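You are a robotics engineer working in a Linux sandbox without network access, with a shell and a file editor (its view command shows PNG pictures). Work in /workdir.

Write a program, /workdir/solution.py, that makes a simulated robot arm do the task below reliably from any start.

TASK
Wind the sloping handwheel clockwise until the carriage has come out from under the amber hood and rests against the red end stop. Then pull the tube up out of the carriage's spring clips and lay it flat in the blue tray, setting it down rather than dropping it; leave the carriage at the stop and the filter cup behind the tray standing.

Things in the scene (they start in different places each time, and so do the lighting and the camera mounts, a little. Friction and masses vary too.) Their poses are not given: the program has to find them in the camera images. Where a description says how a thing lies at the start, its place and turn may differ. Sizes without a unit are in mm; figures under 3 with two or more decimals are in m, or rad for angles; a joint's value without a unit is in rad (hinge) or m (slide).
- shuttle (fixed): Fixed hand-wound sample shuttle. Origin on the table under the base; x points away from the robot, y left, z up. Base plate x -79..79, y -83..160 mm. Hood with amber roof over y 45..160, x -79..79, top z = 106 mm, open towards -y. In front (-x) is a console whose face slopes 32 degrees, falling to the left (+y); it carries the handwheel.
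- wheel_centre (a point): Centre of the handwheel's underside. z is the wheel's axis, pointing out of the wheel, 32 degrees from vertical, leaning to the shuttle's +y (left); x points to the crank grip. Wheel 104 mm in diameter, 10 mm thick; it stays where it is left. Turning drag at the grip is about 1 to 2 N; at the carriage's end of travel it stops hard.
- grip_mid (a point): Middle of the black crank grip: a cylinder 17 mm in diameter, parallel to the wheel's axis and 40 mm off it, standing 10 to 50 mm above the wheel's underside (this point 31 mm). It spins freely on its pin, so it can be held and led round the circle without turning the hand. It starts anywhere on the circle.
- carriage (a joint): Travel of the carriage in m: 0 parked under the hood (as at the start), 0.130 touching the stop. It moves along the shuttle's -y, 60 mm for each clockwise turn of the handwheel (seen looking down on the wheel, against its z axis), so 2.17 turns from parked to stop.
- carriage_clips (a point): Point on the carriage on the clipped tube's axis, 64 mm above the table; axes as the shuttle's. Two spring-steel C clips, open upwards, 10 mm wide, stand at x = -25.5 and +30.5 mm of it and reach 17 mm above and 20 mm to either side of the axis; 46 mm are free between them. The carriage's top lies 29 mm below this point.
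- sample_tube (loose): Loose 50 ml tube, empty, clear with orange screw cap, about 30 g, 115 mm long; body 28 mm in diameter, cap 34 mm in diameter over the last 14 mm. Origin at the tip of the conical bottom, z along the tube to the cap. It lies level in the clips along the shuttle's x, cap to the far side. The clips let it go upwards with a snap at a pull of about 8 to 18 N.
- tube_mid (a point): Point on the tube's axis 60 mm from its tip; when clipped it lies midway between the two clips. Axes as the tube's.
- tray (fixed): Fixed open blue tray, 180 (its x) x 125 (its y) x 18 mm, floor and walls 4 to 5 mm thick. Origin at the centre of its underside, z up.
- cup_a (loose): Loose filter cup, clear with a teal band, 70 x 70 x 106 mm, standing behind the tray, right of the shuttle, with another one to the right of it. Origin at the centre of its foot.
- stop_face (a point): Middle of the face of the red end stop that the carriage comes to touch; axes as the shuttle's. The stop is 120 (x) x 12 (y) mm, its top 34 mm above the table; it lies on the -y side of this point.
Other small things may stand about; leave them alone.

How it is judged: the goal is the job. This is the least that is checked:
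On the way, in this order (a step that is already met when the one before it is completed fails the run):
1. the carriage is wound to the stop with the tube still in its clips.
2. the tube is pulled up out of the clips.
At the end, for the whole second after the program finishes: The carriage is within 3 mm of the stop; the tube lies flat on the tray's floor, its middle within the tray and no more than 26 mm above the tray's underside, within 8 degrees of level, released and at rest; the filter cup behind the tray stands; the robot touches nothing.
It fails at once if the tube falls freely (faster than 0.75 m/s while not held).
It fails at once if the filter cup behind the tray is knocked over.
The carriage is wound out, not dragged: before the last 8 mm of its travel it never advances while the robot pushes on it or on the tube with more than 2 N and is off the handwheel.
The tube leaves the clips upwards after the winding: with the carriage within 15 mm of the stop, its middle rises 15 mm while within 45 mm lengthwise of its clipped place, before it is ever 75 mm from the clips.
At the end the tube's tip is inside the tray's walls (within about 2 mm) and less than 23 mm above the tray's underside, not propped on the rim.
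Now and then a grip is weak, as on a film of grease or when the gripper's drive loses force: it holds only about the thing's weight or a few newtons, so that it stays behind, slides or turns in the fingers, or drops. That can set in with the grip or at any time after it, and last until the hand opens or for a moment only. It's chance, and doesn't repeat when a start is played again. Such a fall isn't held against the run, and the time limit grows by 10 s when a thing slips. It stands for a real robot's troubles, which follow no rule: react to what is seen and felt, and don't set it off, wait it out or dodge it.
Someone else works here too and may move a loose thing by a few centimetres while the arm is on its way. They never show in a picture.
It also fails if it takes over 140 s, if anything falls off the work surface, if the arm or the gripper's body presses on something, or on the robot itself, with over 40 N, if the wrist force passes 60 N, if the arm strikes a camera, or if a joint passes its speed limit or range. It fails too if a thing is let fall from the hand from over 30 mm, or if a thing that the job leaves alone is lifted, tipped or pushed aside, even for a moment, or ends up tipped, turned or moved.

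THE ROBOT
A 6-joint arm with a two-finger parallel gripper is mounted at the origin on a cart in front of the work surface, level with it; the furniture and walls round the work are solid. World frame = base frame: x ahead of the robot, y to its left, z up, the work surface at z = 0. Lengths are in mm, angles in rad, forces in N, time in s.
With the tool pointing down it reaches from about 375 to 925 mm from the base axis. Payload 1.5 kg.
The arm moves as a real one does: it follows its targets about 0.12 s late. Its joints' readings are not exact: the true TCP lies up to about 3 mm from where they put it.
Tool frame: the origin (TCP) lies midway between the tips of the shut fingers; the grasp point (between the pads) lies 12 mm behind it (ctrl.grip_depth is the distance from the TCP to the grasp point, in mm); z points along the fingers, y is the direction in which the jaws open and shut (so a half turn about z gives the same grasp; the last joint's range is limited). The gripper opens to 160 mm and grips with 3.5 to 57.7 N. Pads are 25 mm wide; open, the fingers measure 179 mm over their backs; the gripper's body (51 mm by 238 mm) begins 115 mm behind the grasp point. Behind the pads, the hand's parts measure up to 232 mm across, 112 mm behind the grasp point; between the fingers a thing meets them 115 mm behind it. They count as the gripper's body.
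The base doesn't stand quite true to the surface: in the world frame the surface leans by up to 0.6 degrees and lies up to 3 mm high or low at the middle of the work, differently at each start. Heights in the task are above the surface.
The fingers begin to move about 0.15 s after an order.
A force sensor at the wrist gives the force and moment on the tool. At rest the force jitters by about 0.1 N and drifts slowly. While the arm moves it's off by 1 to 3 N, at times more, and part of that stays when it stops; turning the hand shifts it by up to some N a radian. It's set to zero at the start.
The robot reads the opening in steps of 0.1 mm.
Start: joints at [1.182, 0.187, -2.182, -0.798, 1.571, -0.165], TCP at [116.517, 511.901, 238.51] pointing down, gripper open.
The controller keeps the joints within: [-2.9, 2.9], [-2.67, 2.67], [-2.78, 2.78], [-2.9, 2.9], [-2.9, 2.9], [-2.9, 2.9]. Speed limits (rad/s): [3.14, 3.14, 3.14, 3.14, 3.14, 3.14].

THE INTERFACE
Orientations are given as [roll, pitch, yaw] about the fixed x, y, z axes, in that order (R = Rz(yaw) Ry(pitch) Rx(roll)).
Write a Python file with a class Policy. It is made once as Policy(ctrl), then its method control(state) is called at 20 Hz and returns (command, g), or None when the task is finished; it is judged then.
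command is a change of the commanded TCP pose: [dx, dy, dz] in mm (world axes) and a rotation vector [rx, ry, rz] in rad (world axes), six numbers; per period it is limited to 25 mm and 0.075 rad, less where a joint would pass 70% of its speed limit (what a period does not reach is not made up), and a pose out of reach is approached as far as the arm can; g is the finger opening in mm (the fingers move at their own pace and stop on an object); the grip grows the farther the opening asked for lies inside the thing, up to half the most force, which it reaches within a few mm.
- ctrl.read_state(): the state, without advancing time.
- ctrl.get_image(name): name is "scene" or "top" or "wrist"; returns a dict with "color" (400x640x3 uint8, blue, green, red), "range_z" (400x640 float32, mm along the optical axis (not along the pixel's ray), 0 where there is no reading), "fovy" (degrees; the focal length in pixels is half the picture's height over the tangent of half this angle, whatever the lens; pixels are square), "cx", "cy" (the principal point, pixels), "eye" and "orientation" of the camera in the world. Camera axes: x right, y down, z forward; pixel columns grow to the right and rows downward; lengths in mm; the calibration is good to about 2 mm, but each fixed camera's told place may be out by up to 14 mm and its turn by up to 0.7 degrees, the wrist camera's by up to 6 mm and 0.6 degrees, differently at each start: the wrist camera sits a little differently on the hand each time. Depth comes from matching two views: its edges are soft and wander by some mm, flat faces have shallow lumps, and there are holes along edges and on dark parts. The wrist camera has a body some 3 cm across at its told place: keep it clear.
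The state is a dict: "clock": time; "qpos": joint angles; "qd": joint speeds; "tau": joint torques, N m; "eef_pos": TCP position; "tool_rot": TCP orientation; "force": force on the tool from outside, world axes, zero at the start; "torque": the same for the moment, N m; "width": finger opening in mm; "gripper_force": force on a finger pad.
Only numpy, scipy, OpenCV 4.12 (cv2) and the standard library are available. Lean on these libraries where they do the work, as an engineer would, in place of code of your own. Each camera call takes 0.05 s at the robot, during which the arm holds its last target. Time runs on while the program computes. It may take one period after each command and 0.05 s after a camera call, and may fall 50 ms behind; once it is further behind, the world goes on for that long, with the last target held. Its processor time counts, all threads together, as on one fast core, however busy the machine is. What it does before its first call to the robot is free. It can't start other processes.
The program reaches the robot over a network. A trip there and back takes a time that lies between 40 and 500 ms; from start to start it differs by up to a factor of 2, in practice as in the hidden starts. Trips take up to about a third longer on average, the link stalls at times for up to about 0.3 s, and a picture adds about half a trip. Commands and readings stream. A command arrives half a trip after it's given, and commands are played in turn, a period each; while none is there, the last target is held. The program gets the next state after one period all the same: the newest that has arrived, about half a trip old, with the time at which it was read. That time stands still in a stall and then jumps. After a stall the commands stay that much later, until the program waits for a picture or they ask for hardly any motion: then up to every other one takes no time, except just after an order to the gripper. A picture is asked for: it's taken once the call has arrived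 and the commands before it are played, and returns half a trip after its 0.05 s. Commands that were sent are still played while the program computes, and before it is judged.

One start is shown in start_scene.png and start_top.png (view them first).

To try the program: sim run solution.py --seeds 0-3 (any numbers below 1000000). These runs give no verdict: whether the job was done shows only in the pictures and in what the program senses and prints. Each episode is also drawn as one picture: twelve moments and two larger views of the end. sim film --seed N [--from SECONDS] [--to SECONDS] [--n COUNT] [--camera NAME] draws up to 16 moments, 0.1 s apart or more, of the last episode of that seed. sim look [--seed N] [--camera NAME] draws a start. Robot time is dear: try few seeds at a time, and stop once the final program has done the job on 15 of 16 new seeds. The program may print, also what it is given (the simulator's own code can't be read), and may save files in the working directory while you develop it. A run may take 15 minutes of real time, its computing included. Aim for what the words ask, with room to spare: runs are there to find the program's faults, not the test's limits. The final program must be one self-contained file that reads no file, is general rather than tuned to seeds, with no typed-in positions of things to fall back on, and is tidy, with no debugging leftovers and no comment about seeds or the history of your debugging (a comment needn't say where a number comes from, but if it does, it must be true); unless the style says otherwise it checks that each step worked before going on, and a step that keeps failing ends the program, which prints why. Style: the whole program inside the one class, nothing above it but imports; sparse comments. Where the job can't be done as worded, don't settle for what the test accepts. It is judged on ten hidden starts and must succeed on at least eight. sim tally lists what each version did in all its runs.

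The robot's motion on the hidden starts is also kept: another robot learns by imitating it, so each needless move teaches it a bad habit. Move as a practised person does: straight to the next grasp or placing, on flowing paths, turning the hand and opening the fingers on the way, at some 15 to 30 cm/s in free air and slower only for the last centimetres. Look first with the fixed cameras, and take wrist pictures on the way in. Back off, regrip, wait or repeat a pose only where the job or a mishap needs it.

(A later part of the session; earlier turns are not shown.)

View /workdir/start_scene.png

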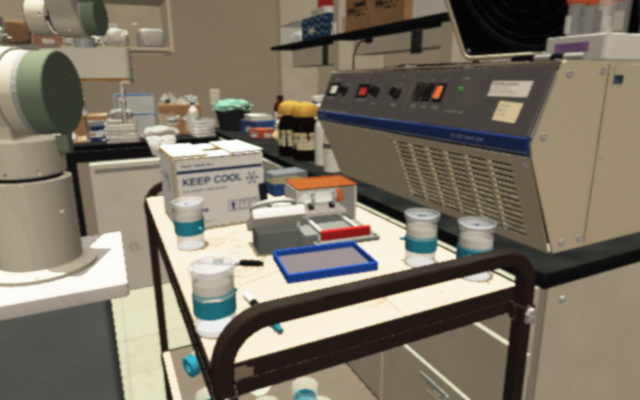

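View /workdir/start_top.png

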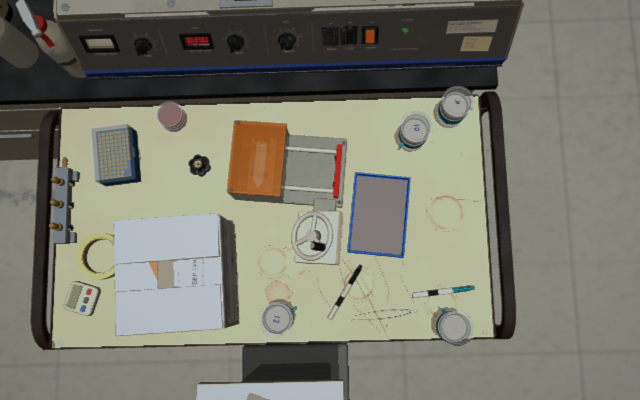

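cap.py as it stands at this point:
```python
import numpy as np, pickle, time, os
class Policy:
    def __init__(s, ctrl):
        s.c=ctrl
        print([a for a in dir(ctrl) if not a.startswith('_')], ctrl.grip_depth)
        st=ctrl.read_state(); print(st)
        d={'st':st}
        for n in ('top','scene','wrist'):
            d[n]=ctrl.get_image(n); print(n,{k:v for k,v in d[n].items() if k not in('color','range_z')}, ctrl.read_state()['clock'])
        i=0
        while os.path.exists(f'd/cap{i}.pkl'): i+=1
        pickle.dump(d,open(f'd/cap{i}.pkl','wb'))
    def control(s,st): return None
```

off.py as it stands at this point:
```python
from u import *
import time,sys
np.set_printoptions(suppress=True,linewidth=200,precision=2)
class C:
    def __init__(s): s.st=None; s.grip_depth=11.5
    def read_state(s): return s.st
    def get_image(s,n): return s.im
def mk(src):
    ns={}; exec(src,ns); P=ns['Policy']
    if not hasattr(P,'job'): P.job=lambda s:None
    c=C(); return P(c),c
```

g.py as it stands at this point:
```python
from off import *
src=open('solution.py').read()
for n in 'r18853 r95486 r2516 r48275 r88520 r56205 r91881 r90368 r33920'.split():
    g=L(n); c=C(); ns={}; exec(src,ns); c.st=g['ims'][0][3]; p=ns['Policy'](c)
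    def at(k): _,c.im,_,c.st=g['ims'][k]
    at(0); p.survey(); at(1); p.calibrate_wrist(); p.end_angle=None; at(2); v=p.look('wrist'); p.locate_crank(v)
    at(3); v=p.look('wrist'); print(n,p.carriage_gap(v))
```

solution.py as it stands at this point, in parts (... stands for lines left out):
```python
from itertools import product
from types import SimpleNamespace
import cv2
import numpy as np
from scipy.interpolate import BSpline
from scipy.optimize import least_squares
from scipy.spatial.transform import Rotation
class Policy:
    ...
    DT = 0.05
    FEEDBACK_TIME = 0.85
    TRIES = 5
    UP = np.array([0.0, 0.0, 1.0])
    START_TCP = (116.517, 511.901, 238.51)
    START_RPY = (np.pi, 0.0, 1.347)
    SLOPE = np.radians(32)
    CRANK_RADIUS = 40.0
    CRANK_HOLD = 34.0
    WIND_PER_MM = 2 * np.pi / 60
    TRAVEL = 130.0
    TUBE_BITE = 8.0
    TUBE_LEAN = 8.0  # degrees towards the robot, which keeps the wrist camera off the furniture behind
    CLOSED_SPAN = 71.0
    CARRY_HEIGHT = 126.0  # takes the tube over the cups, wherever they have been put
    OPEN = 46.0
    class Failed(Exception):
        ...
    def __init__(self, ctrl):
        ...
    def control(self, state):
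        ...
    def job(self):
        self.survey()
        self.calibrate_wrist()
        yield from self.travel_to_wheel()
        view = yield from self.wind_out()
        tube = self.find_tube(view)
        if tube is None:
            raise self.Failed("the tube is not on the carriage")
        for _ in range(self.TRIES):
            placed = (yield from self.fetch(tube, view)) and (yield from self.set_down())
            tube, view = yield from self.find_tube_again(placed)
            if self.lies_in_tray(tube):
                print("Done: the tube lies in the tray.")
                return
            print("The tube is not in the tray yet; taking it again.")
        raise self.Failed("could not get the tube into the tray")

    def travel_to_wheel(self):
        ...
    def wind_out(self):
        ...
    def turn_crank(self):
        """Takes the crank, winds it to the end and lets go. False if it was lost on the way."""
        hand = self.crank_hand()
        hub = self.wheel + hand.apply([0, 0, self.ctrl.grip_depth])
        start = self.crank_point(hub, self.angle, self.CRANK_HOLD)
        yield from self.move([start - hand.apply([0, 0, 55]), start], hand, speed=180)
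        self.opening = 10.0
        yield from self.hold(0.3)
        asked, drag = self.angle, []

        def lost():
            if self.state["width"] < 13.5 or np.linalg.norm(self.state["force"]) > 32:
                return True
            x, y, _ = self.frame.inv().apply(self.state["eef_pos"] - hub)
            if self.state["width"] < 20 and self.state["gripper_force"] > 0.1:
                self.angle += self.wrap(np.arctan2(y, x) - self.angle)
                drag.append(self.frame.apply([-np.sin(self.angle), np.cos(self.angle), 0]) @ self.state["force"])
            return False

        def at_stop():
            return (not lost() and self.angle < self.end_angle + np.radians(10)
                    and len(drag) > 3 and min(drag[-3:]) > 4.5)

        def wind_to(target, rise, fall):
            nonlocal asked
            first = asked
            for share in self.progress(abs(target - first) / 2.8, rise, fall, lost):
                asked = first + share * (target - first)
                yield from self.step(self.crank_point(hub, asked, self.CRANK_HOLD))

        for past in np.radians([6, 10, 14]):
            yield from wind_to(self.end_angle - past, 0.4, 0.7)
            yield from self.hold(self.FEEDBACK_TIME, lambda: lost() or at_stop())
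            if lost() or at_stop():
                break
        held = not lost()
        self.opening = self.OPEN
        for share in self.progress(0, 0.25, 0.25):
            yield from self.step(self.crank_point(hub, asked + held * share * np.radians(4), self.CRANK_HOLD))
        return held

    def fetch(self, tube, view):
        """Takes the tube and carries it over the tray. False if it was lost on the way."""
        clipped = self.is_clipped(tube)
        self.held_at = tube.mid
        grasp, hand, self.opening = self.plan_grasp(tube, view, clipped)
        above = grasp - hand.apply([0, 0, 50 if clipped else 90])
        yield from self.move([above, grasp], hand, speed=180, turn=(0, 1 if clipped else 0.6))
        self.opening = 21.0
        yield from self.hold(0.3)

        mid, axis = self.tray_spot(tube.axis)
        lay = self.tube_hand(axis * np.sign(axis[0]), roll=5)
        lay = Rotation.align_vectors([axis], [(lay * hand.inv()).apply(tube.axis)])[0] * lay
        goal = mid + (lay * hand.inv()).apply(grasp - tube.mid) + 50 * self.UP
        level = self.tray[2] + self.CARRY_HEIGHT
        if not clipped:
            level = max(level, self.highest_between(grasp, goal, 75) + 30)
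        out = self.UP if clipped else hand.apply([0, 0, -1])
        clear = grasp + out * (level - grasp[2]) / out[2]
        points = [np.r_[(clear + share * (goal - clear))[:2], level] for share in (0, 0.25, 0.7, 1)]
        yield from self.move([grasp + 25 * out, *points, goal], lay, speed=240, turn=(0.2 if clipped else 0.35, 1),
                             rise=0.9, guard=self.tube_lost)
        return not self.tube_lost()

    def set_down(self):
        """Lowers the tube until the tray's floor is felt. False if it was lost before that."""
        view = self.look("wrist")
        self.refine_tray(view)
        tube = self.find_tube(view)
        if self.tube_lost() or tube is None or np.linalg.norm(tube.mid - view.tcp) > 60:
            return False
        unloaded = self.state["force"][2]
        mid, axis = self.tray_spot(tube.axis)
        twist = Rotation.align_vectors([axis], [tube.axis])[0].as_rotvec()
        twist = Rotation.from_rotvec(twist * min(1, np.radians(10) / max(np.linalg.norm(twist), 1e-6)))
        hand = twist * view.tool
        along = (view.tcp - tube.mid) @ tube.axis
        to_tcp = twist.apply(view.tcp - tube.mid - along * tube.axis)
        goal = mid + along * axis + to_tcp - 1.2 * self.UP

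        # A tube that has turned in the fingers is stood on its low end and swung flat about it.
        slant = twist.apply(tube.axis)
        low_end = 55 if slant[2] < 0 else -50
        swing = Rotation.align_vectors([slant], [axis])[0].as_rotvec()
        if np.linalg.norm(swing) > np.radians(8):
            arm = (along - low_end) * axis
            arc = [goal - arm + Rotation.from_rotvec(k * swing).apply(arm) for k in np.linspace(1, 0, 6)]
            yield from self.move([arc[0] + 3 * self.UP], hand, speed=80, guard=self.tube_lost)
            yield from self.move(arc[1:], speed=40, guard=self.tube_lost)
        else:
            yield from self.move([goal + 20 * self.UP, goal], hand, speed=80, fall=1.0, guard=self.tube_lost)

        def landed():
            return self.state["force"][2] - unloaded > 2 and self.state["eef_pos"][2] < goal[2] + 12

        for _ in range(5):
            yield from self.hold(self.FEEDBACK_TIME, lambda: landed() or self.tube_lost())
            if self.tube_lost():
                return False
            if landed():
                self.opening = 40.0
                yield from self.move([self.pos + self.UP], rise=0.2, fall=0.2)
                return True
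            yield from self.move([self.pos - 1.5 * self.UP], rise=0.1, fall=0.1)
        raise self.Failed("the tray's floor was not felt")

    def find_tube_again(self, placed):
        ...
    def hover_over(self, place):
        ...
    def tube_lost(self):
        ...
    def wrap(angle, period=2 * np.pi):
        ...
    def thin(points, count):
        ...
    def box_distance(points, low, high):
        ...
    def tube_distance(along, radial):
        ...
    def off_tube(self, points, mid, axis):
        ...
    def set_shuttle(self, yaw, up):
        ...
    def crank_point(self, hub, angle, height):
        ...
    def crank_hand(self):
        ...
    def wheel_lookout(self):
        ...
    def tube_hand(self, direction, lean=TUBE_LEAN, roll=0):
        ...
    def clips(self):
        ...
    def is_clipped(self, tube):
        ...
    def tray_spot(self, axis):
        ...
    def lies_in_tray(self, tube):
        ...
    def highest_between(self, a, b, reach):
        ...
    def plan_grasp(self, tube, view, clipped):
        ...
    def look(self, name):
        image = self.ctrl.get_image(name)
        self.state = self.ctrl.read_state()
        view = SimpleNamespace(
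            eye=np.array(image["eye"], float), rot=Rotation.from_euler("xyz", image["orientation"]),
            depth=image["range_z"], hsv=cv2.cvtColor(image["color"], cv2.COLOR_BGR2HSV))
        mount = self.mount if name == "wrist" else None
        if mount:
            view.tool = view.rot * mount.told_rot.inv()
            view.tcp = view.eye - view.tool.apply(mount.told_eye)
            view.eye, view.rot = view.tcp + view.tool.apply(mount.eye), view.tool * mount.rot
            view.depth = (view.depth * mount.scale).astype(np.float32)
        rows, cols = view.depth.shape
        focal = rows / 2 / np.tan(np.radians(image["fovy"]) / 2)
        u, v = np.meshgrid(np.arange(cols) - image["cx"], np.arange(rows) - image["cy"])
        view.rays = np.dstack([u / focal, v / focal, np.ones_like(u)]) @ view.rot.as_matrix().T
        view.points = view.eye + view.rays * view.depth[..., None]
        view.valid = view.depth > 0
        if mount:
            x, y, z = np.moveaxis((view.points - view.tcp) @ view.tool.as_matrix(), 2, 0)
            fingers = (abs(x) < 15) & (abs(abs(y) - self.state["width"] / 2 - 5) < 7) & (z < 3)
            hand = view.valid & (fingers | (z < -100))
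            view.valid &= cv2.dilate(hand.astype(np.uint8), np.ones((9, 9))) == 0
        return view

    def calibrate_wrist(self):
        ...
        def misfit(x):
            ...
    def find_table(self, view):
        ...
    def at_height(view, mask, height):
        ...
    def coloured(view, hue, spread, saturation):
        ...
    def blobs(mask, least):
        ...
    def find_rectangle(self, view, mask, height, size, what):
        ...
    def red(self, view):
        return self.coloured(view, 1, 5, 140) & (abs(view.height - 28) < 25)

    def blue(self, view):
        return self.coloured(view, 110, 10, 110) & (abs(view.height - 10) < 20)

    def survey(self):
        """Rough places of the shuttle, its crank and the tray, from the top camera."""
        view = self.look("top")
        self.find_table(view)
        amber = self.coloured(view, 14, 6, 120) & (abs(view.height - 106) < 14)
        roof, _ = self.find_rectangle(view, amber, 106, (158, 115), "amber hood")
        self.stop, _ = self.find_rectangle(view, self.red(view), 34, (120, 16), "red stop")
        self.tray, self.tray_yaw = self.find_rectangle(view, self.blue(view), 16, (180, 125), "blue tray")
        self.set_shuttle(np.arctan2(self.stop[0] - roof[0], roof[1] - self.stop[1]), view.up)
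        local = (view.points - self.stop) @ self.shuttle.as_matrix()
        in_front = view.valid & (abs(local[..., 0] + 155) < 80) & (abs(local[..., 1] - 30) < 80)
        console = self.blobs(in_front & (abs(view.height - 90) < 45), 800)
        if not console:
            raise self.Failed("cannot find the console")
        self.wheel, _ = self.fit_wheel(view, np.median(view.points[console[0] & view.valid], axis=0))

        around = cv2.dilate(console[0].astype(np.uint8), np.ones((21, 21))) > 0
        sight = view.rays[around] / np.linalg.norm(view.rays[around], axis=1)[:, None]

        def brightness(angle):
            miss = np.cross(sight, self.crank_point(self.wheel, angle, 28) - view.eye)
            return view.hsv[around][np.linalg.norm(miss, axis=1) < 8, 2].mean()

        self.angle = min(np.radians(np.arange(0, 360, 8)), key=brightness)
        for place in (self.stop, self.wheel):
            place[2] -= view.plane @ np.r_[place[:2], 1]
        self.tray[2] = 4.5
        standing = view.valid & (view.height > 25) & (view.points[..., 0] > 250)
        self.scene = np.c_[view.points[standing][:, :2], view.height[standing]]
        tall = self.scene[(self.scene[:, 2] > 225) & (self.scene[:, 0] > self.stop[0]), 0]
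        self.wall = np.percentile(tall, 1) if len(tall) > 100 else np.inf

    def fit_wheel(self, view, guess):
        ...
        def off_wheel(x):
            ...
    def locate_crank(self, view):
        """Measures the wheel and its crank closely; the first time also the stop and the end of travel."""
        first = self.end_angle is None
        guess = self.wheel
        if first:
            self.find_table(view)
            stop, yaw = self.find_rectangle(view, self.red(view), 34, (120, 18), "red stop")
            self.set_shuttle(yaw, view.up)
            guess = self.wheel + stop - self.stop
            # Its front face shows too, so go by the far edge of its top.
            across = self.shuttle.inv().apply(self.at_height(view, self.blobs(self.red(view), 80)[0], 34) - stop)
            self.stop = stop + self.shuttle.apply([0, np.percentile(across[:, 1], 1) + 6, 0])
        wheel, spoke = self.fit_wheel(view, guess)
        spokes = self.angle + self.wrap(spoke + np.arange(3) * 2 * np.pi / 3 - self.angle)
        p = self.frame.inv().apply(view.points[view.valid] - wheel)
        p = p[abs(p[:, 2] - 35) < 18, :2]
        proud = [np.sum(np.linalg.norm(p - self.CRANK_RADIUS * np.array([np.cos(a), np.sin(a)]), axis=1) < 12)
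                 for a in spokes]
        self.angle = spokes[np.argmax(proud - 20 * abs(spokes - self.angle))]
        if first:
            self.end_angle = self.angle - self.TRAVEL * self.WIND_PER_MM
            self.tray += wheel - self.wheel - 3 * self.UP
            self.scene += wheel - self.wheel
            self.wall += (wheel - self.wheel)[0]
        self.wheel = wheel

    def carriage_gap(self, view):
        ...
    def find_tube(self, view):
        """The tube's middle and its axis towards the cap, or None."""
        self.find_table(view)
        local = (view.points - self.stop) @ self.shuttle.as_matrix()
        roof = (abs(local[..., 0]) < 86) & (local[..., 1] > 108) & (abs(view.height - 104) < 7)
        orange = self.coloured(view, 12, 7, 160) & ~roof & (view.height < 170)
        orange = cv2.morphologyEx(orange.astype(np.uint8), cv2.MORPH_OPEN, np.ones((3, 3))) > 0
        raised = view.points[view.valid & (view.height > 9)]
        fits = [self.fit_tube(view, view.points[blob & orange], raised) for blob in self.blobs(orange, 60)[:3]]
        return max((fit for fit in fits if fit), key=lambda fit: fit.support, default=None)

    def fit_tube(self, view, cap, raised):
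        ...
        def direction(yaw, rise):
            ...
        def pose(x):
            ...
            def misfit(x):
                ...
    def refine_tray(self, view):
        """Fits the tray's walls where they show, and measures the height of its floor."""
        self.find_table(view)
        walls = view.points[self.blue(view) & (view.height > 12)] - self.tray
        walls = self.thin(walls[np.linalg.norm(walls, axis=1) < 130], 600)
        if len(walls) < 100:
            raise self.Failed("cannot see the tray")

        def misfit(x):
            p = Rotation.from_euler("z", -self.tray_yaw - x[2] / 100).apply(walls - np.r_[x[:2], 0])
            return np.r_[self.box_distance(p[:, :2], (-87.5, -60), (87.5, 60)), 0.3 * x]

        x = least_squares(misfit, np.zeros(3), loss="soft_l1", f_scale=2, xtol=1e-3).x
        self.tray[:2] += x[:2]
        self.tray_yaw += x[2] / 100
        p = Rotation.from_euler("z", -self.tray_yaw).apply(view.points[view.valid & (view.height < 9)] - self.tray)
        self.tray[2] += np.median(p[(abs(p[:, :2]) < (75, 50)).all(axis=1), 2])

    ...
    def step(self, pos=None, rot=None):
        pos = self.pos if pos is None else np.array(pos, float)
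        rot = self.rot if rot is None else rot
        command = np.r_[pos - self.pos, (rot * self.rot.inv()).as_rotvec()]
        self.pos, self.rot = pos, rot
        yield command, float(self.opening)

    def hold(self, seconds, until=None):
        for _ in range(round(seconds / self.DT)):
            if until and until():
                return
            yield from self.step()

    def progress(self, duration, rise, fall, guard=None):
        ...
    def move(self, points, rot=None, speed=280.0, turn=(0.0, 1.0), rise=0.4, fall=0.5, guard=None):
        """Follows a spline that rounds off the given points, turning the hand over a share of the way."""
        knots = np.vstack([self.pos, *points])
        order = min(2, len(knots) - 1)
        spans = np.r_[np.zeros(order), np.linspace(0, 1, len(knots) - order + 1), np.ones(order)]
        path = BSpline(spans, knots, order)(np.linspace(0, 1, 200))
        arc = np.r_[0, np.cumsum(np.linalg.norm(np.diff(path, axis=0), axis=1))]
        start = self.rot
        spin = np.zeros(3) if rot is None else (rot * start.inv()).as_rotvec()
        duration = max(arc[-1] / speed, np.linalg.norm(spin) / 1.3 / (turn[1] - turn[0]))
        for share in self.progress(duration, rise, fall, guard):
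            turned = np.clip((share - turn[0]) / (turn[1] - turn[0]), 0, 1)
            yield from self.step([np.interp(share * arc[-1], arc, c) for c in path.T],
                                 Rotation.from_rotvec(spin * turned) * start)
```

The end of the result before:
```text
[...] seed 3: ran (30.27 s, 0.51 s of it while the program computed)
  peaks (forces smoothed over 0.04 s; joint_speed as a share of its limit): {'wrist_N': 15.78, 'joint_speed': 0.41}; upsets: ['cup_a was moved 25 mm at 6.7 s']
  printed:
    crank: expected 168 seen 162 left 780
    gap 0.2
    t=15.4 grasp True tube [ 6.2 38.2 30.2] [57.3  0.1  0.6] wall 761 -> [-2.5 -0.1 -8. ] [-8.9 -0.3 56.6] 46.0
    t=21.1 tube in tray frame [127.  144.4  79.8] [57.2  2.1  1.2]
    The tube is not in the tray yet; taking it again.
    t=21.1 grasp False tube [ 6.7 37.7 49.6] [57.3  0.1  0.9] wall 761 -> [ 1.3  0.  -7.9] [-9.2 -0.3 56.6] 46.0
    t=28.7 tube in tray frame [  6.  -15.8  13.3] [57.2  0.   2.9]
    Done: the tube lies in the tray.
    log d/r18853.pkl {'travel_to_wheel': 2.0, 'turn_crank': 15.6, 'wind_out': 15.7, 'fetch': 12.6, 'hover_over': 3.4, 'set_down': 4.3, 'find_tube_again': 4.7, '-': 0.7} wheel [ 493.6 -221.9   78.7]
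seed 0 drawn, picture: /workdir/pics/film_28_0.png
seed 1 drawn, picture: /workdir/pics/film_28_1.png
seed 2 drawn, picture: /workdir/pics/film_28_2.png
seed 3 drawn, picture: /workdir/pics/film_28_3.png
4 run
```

```bash
cd /workdir; python3 - <<'E'
s=open('solution.py').read()
def rep(a,b):
    global s
    assert s.count(a)==1,(a,s.count(a)); s=s.replace(a,b)
rep("apply(grasp - tube.mid) + 50 * self.UP","apply(grasp - tube.mid) + 30 * self.UP")
rep("yield from self.move([goal + 20 * self.UP, goal], hand, speed=80, fall=1.0, guard=self.tube_lost)","yield from self.move([goal], hand, speed=30, rise=0.2, fall=0.4, guard=self.tube_lost)")
rep('''unloaded = self.state["force"][2]''','''unloaded = min(self.state["force"][2], 1.5)''')
rep('''        duration = max(arc[-1] / speed, np.linalg.norm(spin) / 1.3 / (turn[1] - turn[0]))
''','''        turning = max(np.linalg.norm(spin) / 1.3, np.linalg.norm(spin[:2]) / 0.6)
        duration = max(arc[-1] / speed, turning / (turn[1] - turn[0]))
''')
rep('''            view.depth = (view.depth * mount.scale).astype(np.float32)
''','''            view.depth = (view.depth * mount.scale).astype(np.float32)
            if np.linalg.norm(view.tcp - self.pos) > 5:  # the controller has cut a command short
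                self.pos, self.rot = view.tcp, view.tool
''')
rep("self.coloured(view, 12, 7, 160) & ~roof & (view.height < 170)","self.coloured(view, 14, 9, 135) & ~roof & (abs(view.height - 90) < 80)")
open('solution.py','w').write(s)
E
cat > cap.py <<'E'
import numpy as np, pickle
class Policy:
    def __init__(s, ctrl):
        d={'top':ctrl.get_image('top'),'wrist':ctrl.get_image('wrist')}; d['st']=ctrl.read_state()
        e=d['top']['eye']; pickle.dump(d,open('d/c%d.pkl'%(int(abs(e[0]*e[1])*10)%100000),'wb'))
    def control(s,st): return None
E
sim run cap.py --seeds 100-123 | tail -1
cat > g.py <<'E'
from off import *
import glob,re
src=open('solution.py').read()
for f in sorted(glob.glob('d/c[0-9]*.pkl')):
    d=pickle.load(open(f,'rb')); c=C(); ns={}; exec(src,ns); c.st=d['st']; p=ns['Policy'](c); c.im=d['top']
    try:
        p.survey(); c.im=d['wrist']; p.calibrate_wrist()
    except Exception as e: print(f,'FAIL',repr(e)); continue
    S=p.shuttle.inv(); yaw=p.shuttle.as_rotvec()[2]; c.im=d['top']; v=p.look('top'); p.find_table(v)
    print(f[2:8],p.stop[:2].round(),round(np.degrees(yaw)),S.apply(p.wheel-p.stop).round(),p.wheel[:2].round(),round(np.degrees(p.angle)),S.apply(p.tray-p.stop)[:2].round(),round(np.degrees(p.tray_yaw-yaw)),round(p.wall),(p.mount.eye-p.mount.told_eye).round(1),[int(b.sum()) for b in p.blobs(p.blue(v),30)],[int(b.sum()) for b in p.blobs(p.red(v),30)])
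for f in sorted(glob.glob('d/r*.pkl')):
    g=pickle.load(open(f,'rb')); c=C(); ns={}; exec(src,ns); c.st=g['ims'][0][3]; p=ns['Policy'](c)
    def at(k): _,c.im,_,c.st=g['ims'][k]
    at(0); p.survey(); at(1); p.calibrate_wrist(); p.end_angle=None; at(2); v=p.look('wrist'); p.locate_crank(v)
    o=[]
    for k in range(3,len(g['ims'])):
        at(k); v=p.look('wrist'); t=p.find_tube(v)
        dev=np.linalg.norm(v.tcp-g['steps'][g['ims'][k][2]-1][1])
        if t is None: o.append(None); continue
        m=v.valid&(abs(p.off_tube(v.points.reshape(-1,3),t.mid,t.axis).reshape(400,640))<2)&(abs((v.points-t.mid)@t.axis-48)<4)
        o.append((np.median(v.hsv[m],0).astype(int).tolist(),round(float(dev),1)))
        if np.linalg.norm(t.mid-p.clips())<30 and k>3: o.append(('gap',round(p.carriage_gap(v),1)))
    print(f,o)
E
python3 g.py
```

```text
24 run
c11317 [ 598. -257.] 1 [-154.   37.   46.] [ 443. -222.] 32 [-110. -107.] 5 754 [-2.7 -3.1  3.6] [645] [251]
c15357 [ 635. -226.] -4 [-152.   37.   46.] [ 486. -177.] 248 [ -75. -105.] 1 764 [ 4.5  0.4 -1.9] [736, 250] [274]
c16776 [ 612. -170.] -10 [-152.   40.   47.] [ 469. -103.] 0 [-122. -105.] -8 763 [-1.  -2.5  2.5] [672, 230] [271]
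c17069 [ 656. -255.] -4 [-155.   37.   48.] [ 505. -206.] 104 [-101. -104.] 9 756 [ 1.4 -0.6 -2.6] [681, 237] [269]
c18435 [ 635. -138.] 0 [-155.   36.   46.] [ 480. -101.] 0 [-102. -103.] 1 780 [-0.8 -4.4  2.6] [634, 152] [253]
c18482 [ 628. -228.] 10 [-154.   36.   45.] [ 470. -219.] 280 [-102. -105.] -4 758 [-4.1  3.   0.7] [282] [255]
c23787 [ 561. -293.] 5 [-153.   37.   46.] [ 406. -269.] 176 [ -69. -108.] -5 764 [ 1.1 -1.6 -0.4] [724, 223] [273]
c24269 [ 591. -184.] -7 [-154.   37.   45.] [ 443. -128.] 40 [ -74. -105.] -7 760 [-1.3  2.3 -0.8] [660, 178] [256]
c45180 [ 601. -293.] -1 [-153.   36.   47.] [ 449. -254.] 200 [-124. -106.] 2 760 [-0.1 -1.6  3.5] [802, 282] [289]
c48749 [ 609. -244.] -9 [-152.   36.   43.] [ 465. -184.] 352 [-107. -104.] -7 752 [3.8 2.6 3. ] [699, 255] [283]
c54212 [ 568. -282.] 3 [-155.   39.   46.] [ 412. -251.] 160 [ -71. -107.] -3 768 [ 2.8 -0.5  2.1] [759, 261] [293]
c5765. [ 593. -288.] -4 [-154.   37.   45.] [ 442. -241.] 128 [-111. -108.] 6 758 [-2.1  0.6 -3.8] [735, 202] [276]
c57651 [ 644. -214.] -4 [-154.   39.   46.] [ 494. -164.] 184 [-100.  -99.] -7 776 [-2.1  2.  -3.9] [634] [264]
c60619 [ 596. -165.] -7 [-154.   39.   46.] [ 448. -109.] 0 [-134.  -99.] -8 749 [ 2.4 -1.2 -1.6] [578, 42] [244]
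c65684 [ 608. -150.] 0 [-154.   37.   46.] [ 455. -113.] 48 [ -89. -108.] 0 740 [3.9 0.  4.2] [713, 224] [269]
c69172 [ 620. -247.] 7 [-154.   37.   45.] [ 463. -229.] 64 [-111. -107.] -6 758 [-1.3 -0.3 -4.3] [715, 39] [274]
c70891 [ 617. -270.] 5 [-153.   36.   46.] [ 462. -246.] 176 [-104. -100.] -6 747 [ 2.4  0.1 -1.6] [682, 117, 88] [272]
c72020 [ 639. -122.] -10 [-154.   40.   45.] [494. -55.] 8 [ -76. -102.] 8 761 [4.  1.  1.8] [392] [263]
c80157 [ 652. -187.] -7 [-154.   37.   46.] [ 504. -132.] 48 [-119. -102.] 1 773 [2.3 1.2 4.1] [721, 231] [275]
c82882 [ 679. -208.] 3 [-153.   36.   48.] [ 525. -180.] 304 [-112. -100.] -8 764 [-0.3  2.5 -0.2] [649, 208] [254]
c91030 [ 628. -241.] 2 [-155.   37.   48.] [ 471. -209.] 24 [-113. -100.] 5 763 [2.9 0.2 3. ] [661, 177] [267]
c94166 [ 617. -203.] -9 [-153.   36.   47.] [ 472. -144.] 312 [-136. -105.] -6 766 [ 5.6 -1.1  3.3] [708] [258]
c95908 [ 645. -136.] 2 [-155.   38.   46.] [ 488. -104.] 80 [-128. -109.] 0 779 [-4.5  0.6  1.7] [573] [239]
c97075 [ 650. -110.] 9 [-153.   39.   46.] [492. -95.] 224 [ -93. -101.] -1 763 [ 2.3 -2.4  1. ] [649, 221] [267]
d/r18853.pkl [([15, 242, 205], 5.1), ([15, 243, 202], 1.8), ('gap', np.float64(0.5)), ([15, 243, 202], 0.6), ('gap', np.float64(-0.0)), ([15, 241, 214], 1.6), ([15, 239, 225], 0.9)]
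d/r2516.pkl [([17, 238, 195], 3.7), ([17, 241, 187], 4.2), ([17, 239, 187], 1.3)]
d/r33920.pkl [([15, 245, 204], 2.6), ([16, 237, 182], 2.5), ([15, 241, 175], 2.2), ([15, 245, 191], 0.1), ([15, 240, 176], 0.0), ([15, 247, 197], 3.3), ([15, 245, 193], 0.9)]
d/r48275.pkl [([16, 241, 162], 3.7), ([16, 244, 156], 2.4), ([16, 241, 158], 1.2)]
d/r56205.pkl [([17, 240, 192], 3.3), ([17, 244, 182], 1.6), ([17, 243, 183], 1.2)]
d/r88520.pkl [([15, 243, 186], 2.6), ([15, 246, 180], 2.9), ([15, 244, 183], 1.2)]
d/r90368.pkl [([12, 193, 193], 3.2), ([12, 211, 191], 3.0), ([11, 200, 182], 3.6), ([11, 200, 182], 0.9)]
d/r91881.pkl [([14, 238, 189], 5.2), ([14, 239, 188], 3.2), ([14, 238, 186], 1.4), ([14, 238, 180], 3.2), ([14, 238, 191], 2.4), ([14, 235, 168], 10.4), ([12, 226, 124], 10.8)]
d/r95486.pkl [([13, 200, 175], 3.8), ([15, 210, 174], 4.1), ([15, 207, 174], 1.2)]
```

```bash
cd /workdir; cat > g.py <<'E'
from off import *
import glob
src=open('solution.py').read(); I=[]
for f in sorted(glob.glob('d/c[0-9]*.pkl')):
    d=pickle.load(open(f,'rb')); c=C(); ns={}; exec(src,ns); c.st=d['st']; p=ns['Policy'](c); c.im=d['top']
    p.survey(); v=p.look('top'); p.find_table(v)
    q=Ro.from_euler('z',-p.tray_yaw).apply(p.at_height(v,np.ones((400,640),bool),16)-p.tray)[:,:2]
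    dd=p.box_distance(q,(-88,-60.5),(88,60.5)).reshape(400,640); m=abs(dd)<1
    fl=dd<-12
    rail=p.scene[(p.scene[:,1]<-470)&(p.scene[:,0]>400)&(p.scene[:,0]<600)]
    am=p.coloured(v,14,8,80)&(abs(v.height-106)<6)&(np.linalg.norm(v.points-p.stop-p.shuttle.apply([0,172,72]),axis=2)<60)
    rd=p.coloured(v,1,8,80)&(np.linalg.norm((v.points-p.stop)[...,:2],axis=2)<60)
    print(f[2:8],np.percentile(v.hsv[m],[10,50,90],0).T.round().astype(int).tolist(),'floor',np.median(v.hsv[fl],0),'amber',np.percentile(v.hsv[am][:,:2],[5,95],0).T.ravel(),'red',np.percentile(v.hsv[rd][:,1],[30,60]),'rail',np.percentile(rail[:,1],98).round(),np.percentile(rail[:,2],98).round(),'tray y',round(p.tray[1]))
    if f[3:8] in('18482','72020','23787','60619'): 
        a=d['top']['color'].copy(); b=a.copy(); b[p.blue(v)]=(0,255,0); I.append(cv2.resize(np.vstack([a[110:310,280:520],b[110:310,280:520]]),None,fx=2,fy=2,interpolation=0))
cv2.imwrite('a.png',np.hstack(I))
E
python3 g.py
```

View /workdir/a.png

```text
c11317 [[111, 111, 112], [154, 169, 175], [145, 152, 160]] floor [ 60.   9. 108.] amber [ 12.  14. 131. 172.] red [172. 178.] rail -506.0 90.0 tray y -366
c15357 [[108, 109, 109], [173, 195, 209], [119, 157, 165]] floor [ 38.   7. 107.] amber [ 14.  15. 147. 195.] red [199. 213.] rail -507.0 90.0 tray y -325
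c16776 [[109, 109, 112], [121, 187, 203], [95, 131, 148]] floor [ 25.  13. 102.] amber [ 13.  14. 156. 204.] red [190.9 215. ] rail -479.0 90.0 tray y -251
c17069 [[109, 110, 112], [154, 188, 200], [138, 159, 177]] floor [ 10.  13. 132.] amber [ 13.  14. 149. 197.] red [198. 214.] rail -513.0 91.0 tray y -352
c18435 [[109, 109, 110], [160, 185, 200], [139, 171, 183]] floor [ 30.   9. 139.] amber [ 14.  15. 120. 171.] red [201.8 216. ] rail -479.0 88.0 tray y -240
c18482 [[110, 112, 113], [95, 126, 162], [120, 165, 179]] floor [ 21.  23. 142.] amber [ 13.  14. 138. 174.] red [166.  178.8] rail -482.0 88.0 tray y -349
c23787 [[109, 109, 110], [177, 199, 211], [107, 147, 157]] floor [ 10.  10. 121.] amber [ 14.  15. 130. 176.] red [206. 217.] rail -507.0 90.0 tray y -407
c24269 [[109, 110, 112], [147, 192, 209], [129, 144, 154]] floor [160.   9. 107.] amber [ 14.  14. 163. 209.] red [194.8 216. ] rail -495.0 91.0 tray y -279
c45180 [[108, 108, 109], [193, 202, 209], [143, 166, 186]] floor [ 50.  15. 121.] amber [ 13.  15. 142. 200.] red [204. 212.] rail -504.0 88.0 tray y -396
c48749 [[108, 109, 110], [165, 194, 207], [127, 162, 173]] floor [ 35.  12. 133.] amber [ 14.  15. 132. 184.] red [194. 212.] rail -490.0 89.0 tray y -330
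c54212 [[108, 109, 110], [179, 194, 204], [141, 154, 182]] floor [ 20.  23. 111.] amber [ 13.  14. 159. 201.] red [195. 211.] rail -511.0 89.0 tray y -392
c5765. [[109, 109, 110], [176, 196, 209], [118, 160, 186]] floor [ 26.  12. 124.] amber [ 13.  14. 159. 205.] red [199. 213.] rail -489.0 88.0 tray y -387
c57651 [[110, 111, 112], [138, 165, 174], [103, 154, 168]] floor [  0.   4. 123.] amber [ 14.  15. 115. 148.] red [177.8 192. ] rail -488.0 89.0 tray y -305
c60619 [[110, 111, 112], [115, 146, 156], [128, 150, 160]] floor [ 18.   9. 111.] amber [ 13.  15. 141. 176.] red [162. 176.] rail -502.0 89.0 tray y -248
c65684 [[108, 109, 111], [142, 181, 206], [96, 146, 162]] floor [ 38.  20. 114.] amber [ 13.  14. 161. 210.] red [188.9 214. ] rail -499.0 90.0 tray y -258
c69172 [[108, 109, 110], [175, 193, 206], [165, 178, 189]] floor [ 42.  11. 118.] amber [ 14.  14. 140. 186.] red [205. 216.] rail -499.0 90.0 tray y -368
c70891 [[108, 109, 110], [181, 202, 220], [113, 140, 179]] floor [ 18.  10. 131.] amber [ 14.  15. 132. 180.] red [205. 217.] rail -509.0 91.0 tray y -379
c72020 [[110, 110, 112], [118, 138, 148], [127, 161, 174]] floor [ 15.  23. 131.] amber [ 13.  14. 127. 163.] red [165. 186.] rail -516.0 89.0 tray y -208
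c80157 [[108, 109, 110], [176, 200, 206], [107, 154, 174]] floor [ 40.  12. 123.] amber [ 13.  14. 155. 205.] red [189. 213.] rail -484.0 90.0 tray y -273
c82882 [[108, 109, 110], [170, 192, 208], [126, 174, 188]] floor [ 75.   4. 145.] amber [ 13.  14. 145. 188.] red [197. 215.] rail -510.0 93.0 tray y -314
c91030 [[109, 110, 111], [170, 197, 205], [134, 174, 187]] floor [ 12.  10. 130.] amber [ 13.  13. 152. 196.] red [201. 214.] rail -500.0 89.0 tray y -345
c94166 [[108, 109, 110], [164, 191, 202], [157, 176, 188]] floor [ 84.   8. 135.] amber [ 14.  15. 125. 162.] red [195.4 212. ] rail -484.0 89.0 tray y -286
c95908 [[110, 110, 111], [141, 160, 171], [135, 149, 162]] floor [ 42.   8. 127.] amber [ 14.  15. 122. 166.] red [179. 193.] rail -492.0 90.0 tray y -249
c97075 [[108, 109, 110], [155, 184, 197], [149, 176, 193]] floor [ 15.   2. 130.] amber [ 14.  15. 137. 189.] red [195. 213.] rail -472.0 88.0 tray y -224
```

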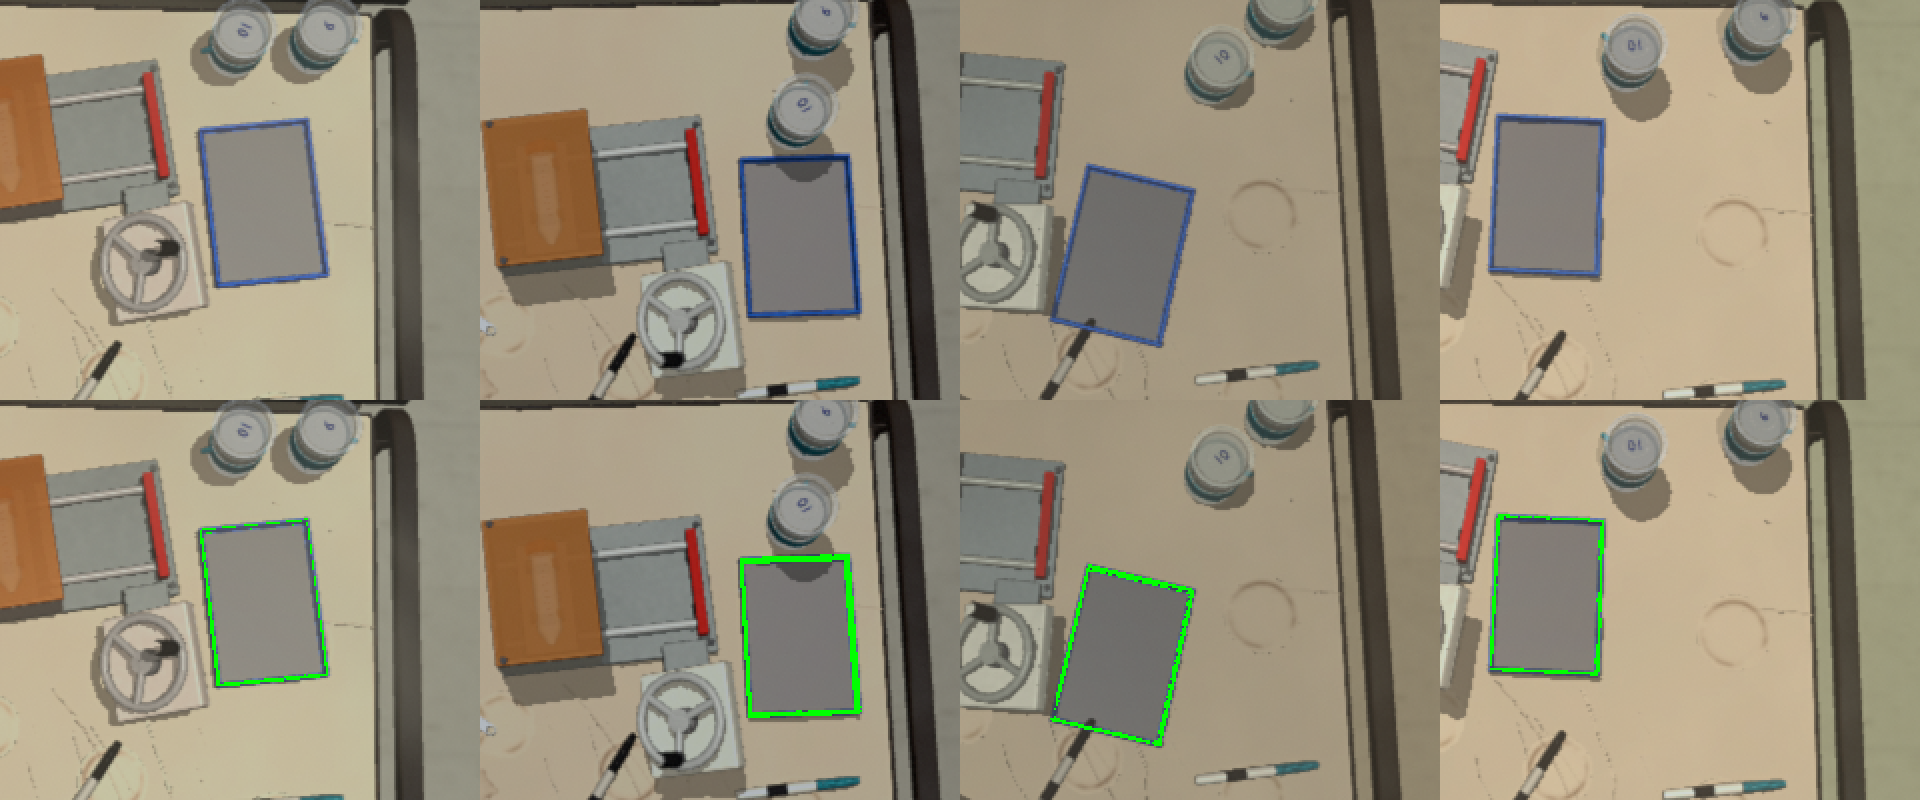

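```bash
cd /workdir; python3 - <<'E'
s=open('solution.py').read()
def rep(a,b):
    global s
    assert s.count(a)==1,(a,s.count(a)); s=s.replace(a,b)
rep("(view, 110, 10, 110)","(view, 111, 9, 65)"); rep("(view, 14, 6, 120)","(view, 14, 6, 85)"); rep("(view, 1, 5, 140)","(view, 1, 5, 110)"); rep("(view, 14, 9, 135)","(view, 14, 9, 125)")
rep('''            if np.linalg.norm(view.tcp - self.pos) > 5:  # the controller has cut a command short
                self.pos, self.rot = view.tcp, view.tool
''','''            self.resync(view)
''')
rep('''    def hold(self''','''    def resync(self, view):
        """Takes up the arm's real pose if it has come to rest off the target, as after a clamped command."""
        still = np.linalg.norm(self.state["eef_pos"] - view.tcp) < 1.5 and np.abs(self.state["qd"]).max() < 0.02
        if still and np.linalg.norm(view.tcp - self.pos) > 6:
            self.pos, self.rot = view.tcp, view.tool

    def hold(self''')
rep('''        asked, drag = self.angle, []

        def lost():
            if self.state["width"] < 13.5 or np.linalg.norm(self.state["force"]) > 32:
                return True
            x, y, _ = self.frame.inv().apply(self.state["eef_pos"] - hub)
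            if self.state["width"] < 20 and self.state["gripper_force"] > 0.1:
                self.angle += self.wrap(np.arctan2(y, x) - self.angle)
                drag.append(self.frame.apply([-np.sin(self.angle), np.cos(self.angle), 0]) @ self.state["force"])
            return False

        def at_stop():
            return (not lost() and self.angle < self.end_angle + np.radians(10)
                    and len(drag) > 3 and min(drag[-3:]) > 4.5)
''','''        asked, drag, held = self.angle, [0.0], True

        def lost():
            nonlocal held
            held = held and self.state["width"] > 13.5 and np.linalg.norm(self.state["force"]) < 32
            if held and self.state["width"] < 20 and self.state["gripper_force"] > 0.1:
                x, y, _ = self.frame.inv().apply(self.state["eef_pos"] - hub)
                self.angle += self.wrap(np.arctan2(y, x) - self.angle)
                drag.append(self.frame.apply([-np.sin(self.angle), np.cos(self.angle), 0]) @ self.state["force"])
            return not held

        def over():
            return lost() or (self.angle < self.end_angle + np.radians(10) and min(drag[-2:]) > 4.5)
''')
rep('''            yield from self.hold(self.FEEDBACK_TIME, lambda: lost() or at_stop())
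            if lost() or at_stop():
                break
        held = not lost()
''','''            yield from self.hold(self.FEEDBACK_TIME, over)
            if over():
                break
''')
rep('''            placed = (yield from self.fetch(tube, view)) and (yield from self.set_down())
''','''            in_hand = yield from self.fetch(tube, view)
            placed = in_hand is not None and (yield from self.set_down(in_hand))
''')
rep('''carries it over the tray. False if it was lost on the way."""''','''carries it over the tray. Returns how it lies in the hand, None if lost."""''')
rep('''        return not self.tube_lost()
''','''        return None if self.tube_lost() else hand.inv().apply([tube.mid - grasp, tube.axis])
''')
rep("def set_down(self):","def set_down(self, in_hand):")
rep('''        if self.tube_lost() or tube is None or np.linalg.norm(tube.mid - view.tcp) > 60:
            return False
''','''        if self.tube_lost():
            return False
        if tube is None or np.linalg.norm(tube.mid - view.tcp) > 60:
            tube = SimpleNamespace(mid=view.tcp + view.tool.apply(in_hand[0]), axis=view.tool.apply(in_hand[1]))
''')
rep('''        walls = view.points[self.blue(view) & (view.height > 12)] - self.tray
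        walls = self.thin(walls[np.linalg.norm(walls, axis=1) < 130], 600)
        if len(walls) < 100:
            raise self.Failed("cannot see the tray")
''','''        walls = view.points[self.blue(view)] - self.tray
        walls = self.thin(walls[(np.linalg.norm(walls, axis=1) < 130) & (walls[:, 2] > 5)], 600)
        floor = Rotation.from_euler("z", -self.tray_yaw).apply(view.points[view.valid] - self.tray)
        floor = floor[(abs(floor) < (72, 46, 8)).all(axis=1)]
        if len(walls) < 100 or len(floor) < 500:
            raise self.Failed("cannot see the tray")
''')
rep('''        self.tray[:2] += x[:2]
''','''        self.tray += np.r_[x[:2], np.median(floor[:, 2])]
''')
rep('''        p = Rotation.from_euler("z", -self.tray_yaw).apply(view.points[view.valid & (view.height < 9)] - self.tray)
        self.tray[2] += np.median(p[(abs(p[:, :2]) < (75, 50)).all(axis=1), 2])
''','')
rep('''            self.tray += wheel - self.wheel - 3 * self.UP
''','''            self.tray[:2] += (wheel - self.wheel)[:2]
            self.tray[2] = view.plane @ np.r_[self.tray[:2], 1] + 5
''')
rep("        self.tray[2] = 4.5\n","")
open('solution.py','w').write(s)
E
cat > g.py <<'E'
from off import *
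import glob
src=open('solution.py').read()
for f in sorted(glob.glob('d/c[0-9]*.pkl')):
    d=pickle.load(open(f,'rb')); c=C(); ns={}; exec(src,ns); c.st=d['st']; p=ns['Policy'](c); c.im=d['top']; p.survey()
    S=p.shuttle.inv(); yaw=p.shuttle.as_rotvec()[2]
    print(f[3:8],round(np.degrees(yaw)),S.apply(p.wheel-p.stop).round(),round(np.degrees(p.angle)),S.apply(p.tray-p.stop)[:2].round(),round(np.degrees(p.tray_yaw-yaw)),end=' | ')
print()
for f in sorted(glob.glob('d/r*.pkl')):
    g=pickle.load(open(f,'rb')); c=C(); ns={}; exec(src,ns); c.st=g['ims'][0][3]; p=ns['Policy'](c)
    def at(k): _,c.im,_,c.st=g['ims'][k]
    at(0); p.survey(); at(1); p.calibrate_wrist(); p.end_angle=None; at(2); v=p.look('wrist'); p.locate_crank(v)
    at(3); v=p.look('wrist'); t=p.find_tube(v); t0=p.tray.copy(); y0=p.tray_yaw; gp=p.carriage_gap(v)
    at(-2); v=p.look('wrist'); p.refine_tray(v)
    print(f,round(gp,2),p.shuttle.inv().apply(t.mid-p.clips()),p.shuttle.inv().apply(t.axis)*57.3,p.tray-t0,round(np.degrees(p.tray_yaw-y0),1))
E
python3 g.py
cat solution.py wrap.txt > dev.py; echo "FAULT={90368:[('down',7,10,30.)],91881:[('wind',45,51,24.),('down',13,16,30.)]}" >> dev.py;  sim run dev.py --seeds 0-1
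```

```text
11317 1 [-154.   37.   46.] 32 [-111. -107.] 5 | 15357 -4 [-153.   38.   47.] 248 [ -76. -105.] 1 | 16776 -10 [-152.   40.   47.] 0 [-121. -105.] -8 | 17069 -4 [-155.   38.   48.] 104 [-103. -104.] 9 | 18435 -1 [-155.   36.   46.] 0 [-102. -103.] 1 | 18482 10 [-154.   37.   45.] 280 [-101. -105.] -3 | 23787 5 [-153.   38.   46.] 176 [ -70. -108.] -5 | 24269 -7 [-154.   37.   45.] 40 [ -73. -105.] -7 | 45180 -1 [-153.   36.   47.] 200 [-124. -106.] 3 | 48749 -9 [-152.   36.   43.] 352 [-107. -104.] -7 | 54212 3 [-155.   39.   46.] 160 [ -71. -107.] -3 | 5765. -4 [-154.   37.   45.] 128 [-112. -107.] 6 | 57651 -4 [-154.   39.   46.] 184 [-100.  -99.] -7 | 60619 -7 [-154.   39.   46.] 0 [-134.  -99.] -8 | 65684 0 [-154.   37.   46.] 48 [ -89. -107.] 0 | 69172 8 [-154.   38.   45.] 64 [-112. -107.] -6 | 70891 5 [-153.   37.   46.] 176 [-104.  -99.] -6 | 72020 -10 [-154.   39.   45.] 8 [ -76. -102.] 8 | 80157 -7 [-154.   38.   46.] 48 [-119. -102.] 1 | 82882 3 [-153.   35.   48.] 304 [-112. -100.] -8 | 91030 2 [-155.   37.   48.] 24 [-113. -100.] 5 | 94166 -8 [-154.   37.   47.] 312 [-137. -104.] -6 | 95908 2 [-155.   37.   45.] 80 [-128. -110.] 0 | 97075 9 [-153.   39.   46.] 224 [ -93. -101.] -1 | 
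d/r18853.pkl 0.18 [3.64 1.21 0.17] [57.3   0.08  0.5 ] [ 1.55 -0.74  1.56] 0.0
d/r2516.pkl 0.01 [3.18 1.21 0.43] [57.29  1.02  0.58] [4.76 0.44 1.28] 0.5
d/r33920.pkl 0.35 [ 2.49 -0.92  0.46] [57.29 -0.3   0.99] [ 1.72 -0.27  1.63] 0.5
d/r48275.pkl 0.49 [ 3.26 -0.6  -0.06] [57.3  -0.04  0.49] [ 0.79 -0.49  0.94] -0.1
d/r56205.pkl 0.36 [ 1.94 -0.29  0.17] [57.29  0.99  0.57] [ 2.05 -0.18  1.02] 0.5
d/r88520.pkl -0.04 [ 1.83 -0.56  0.12] [57.3   0.34  0.63] [ 1.44 -0.61  1.36] -0.2
d/r90368.pkl 0.31 [ 2.17 -0.3   0.27] [57.3  -0.23  0.56] [0.72 0.13 1.2 ] 0.1
d/r91881.pkl 0.51 [ 3.06 -0.86  0.22] [57.3  -0.06  0.6 ] [4.72 0.34 1.51] 0.9
d/r95486.pkl 0.32 [ 2.03  1.64 -0.06] [57.3   0.03  0.26] [ 0.93 -0.96  0.6 ] 1.3
seed 0: ran (30.77 s, 0.47 s of it while the program computed)
  peaks (forces smoothed over 0.04 s; joint_speed as a share of its limit): {'wrist_N': 34.43, 'joint_speed': 0.4}
  printed:
    crank: expected 240 seen 243 left 780
    gap 0.5
    t=14.9 grasp True tube [ 5.6 37.6 30.3] [57.3 -0.   0.6] wall 761 -> [-2.   0.4 -7.9] [-8.   1.5 56.7] 46.0
    t=19.1 tube in tray frame [107.6 135.1  59.7] [57.1 -4.5  0.3]
    The tube is not in the tray yet; taking it again.
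    t=19.1 grasp True tube [ 6.1 38.1 30.3] [57.3  0.1  0.6] wall 761 -> [-2.4  0.5 -7.9] [-8.1  1.5 56.7] 46.0
    t=29.2 tube in tray frame [ 11.5 -18.   13. ] [57.3  0.4  2.2]
    Done: the tube lies in the tray.
    log d/r91881.pkl {'travel_to_wheel': 2.4, 'turn_crank': 21.8, 'wind_out': 22.0, 'fetch': 14.3, 'hover_over': 3.9, 'set_down': 30.0, 'find_tube_again': 34.4, '-': 1.7} wheel [463.3 -57.7  84.9]
seed 1: ran (23.07 s, 0.45 s of it while the program computed)
  peaks (forces smoothed over 0.04 s; joint_speed as a share of its limit): {'wrist_N': 49.2, 'joint_speed': 0.42}
  printed:
    crank: expected 344 seen 344 left 780
    gap 0.2
    t=14.1 grasp True tube [ 5.  37.5 30.3] [57.3  0.3  0.5] wall 767 -> [-1.4 -0.3 -7.9] [-7.6 -1.4 56.8] 46.0
    t=21.5 tube in tray frame [11.6 -0.6 13.5] [57.3 -0.7  1.9]
    Done: the tube lies in the tray.
    log d/r90368.pkl {'travel_to_wheel': 2.7, 'turn_crank': 14.3, 'wind_out': 14.3, 'fetch': 9.0, 'set_down': 18.8, 'hover_over': 48.9, '-': 1.2} wheel [495.1 -64.4  82. ]
seed 0 drawn, picture: /workdir/pics/film_54_0.png
seed 1 drawn, picture: /workdir/pics/film_54_1.png
2 run
```

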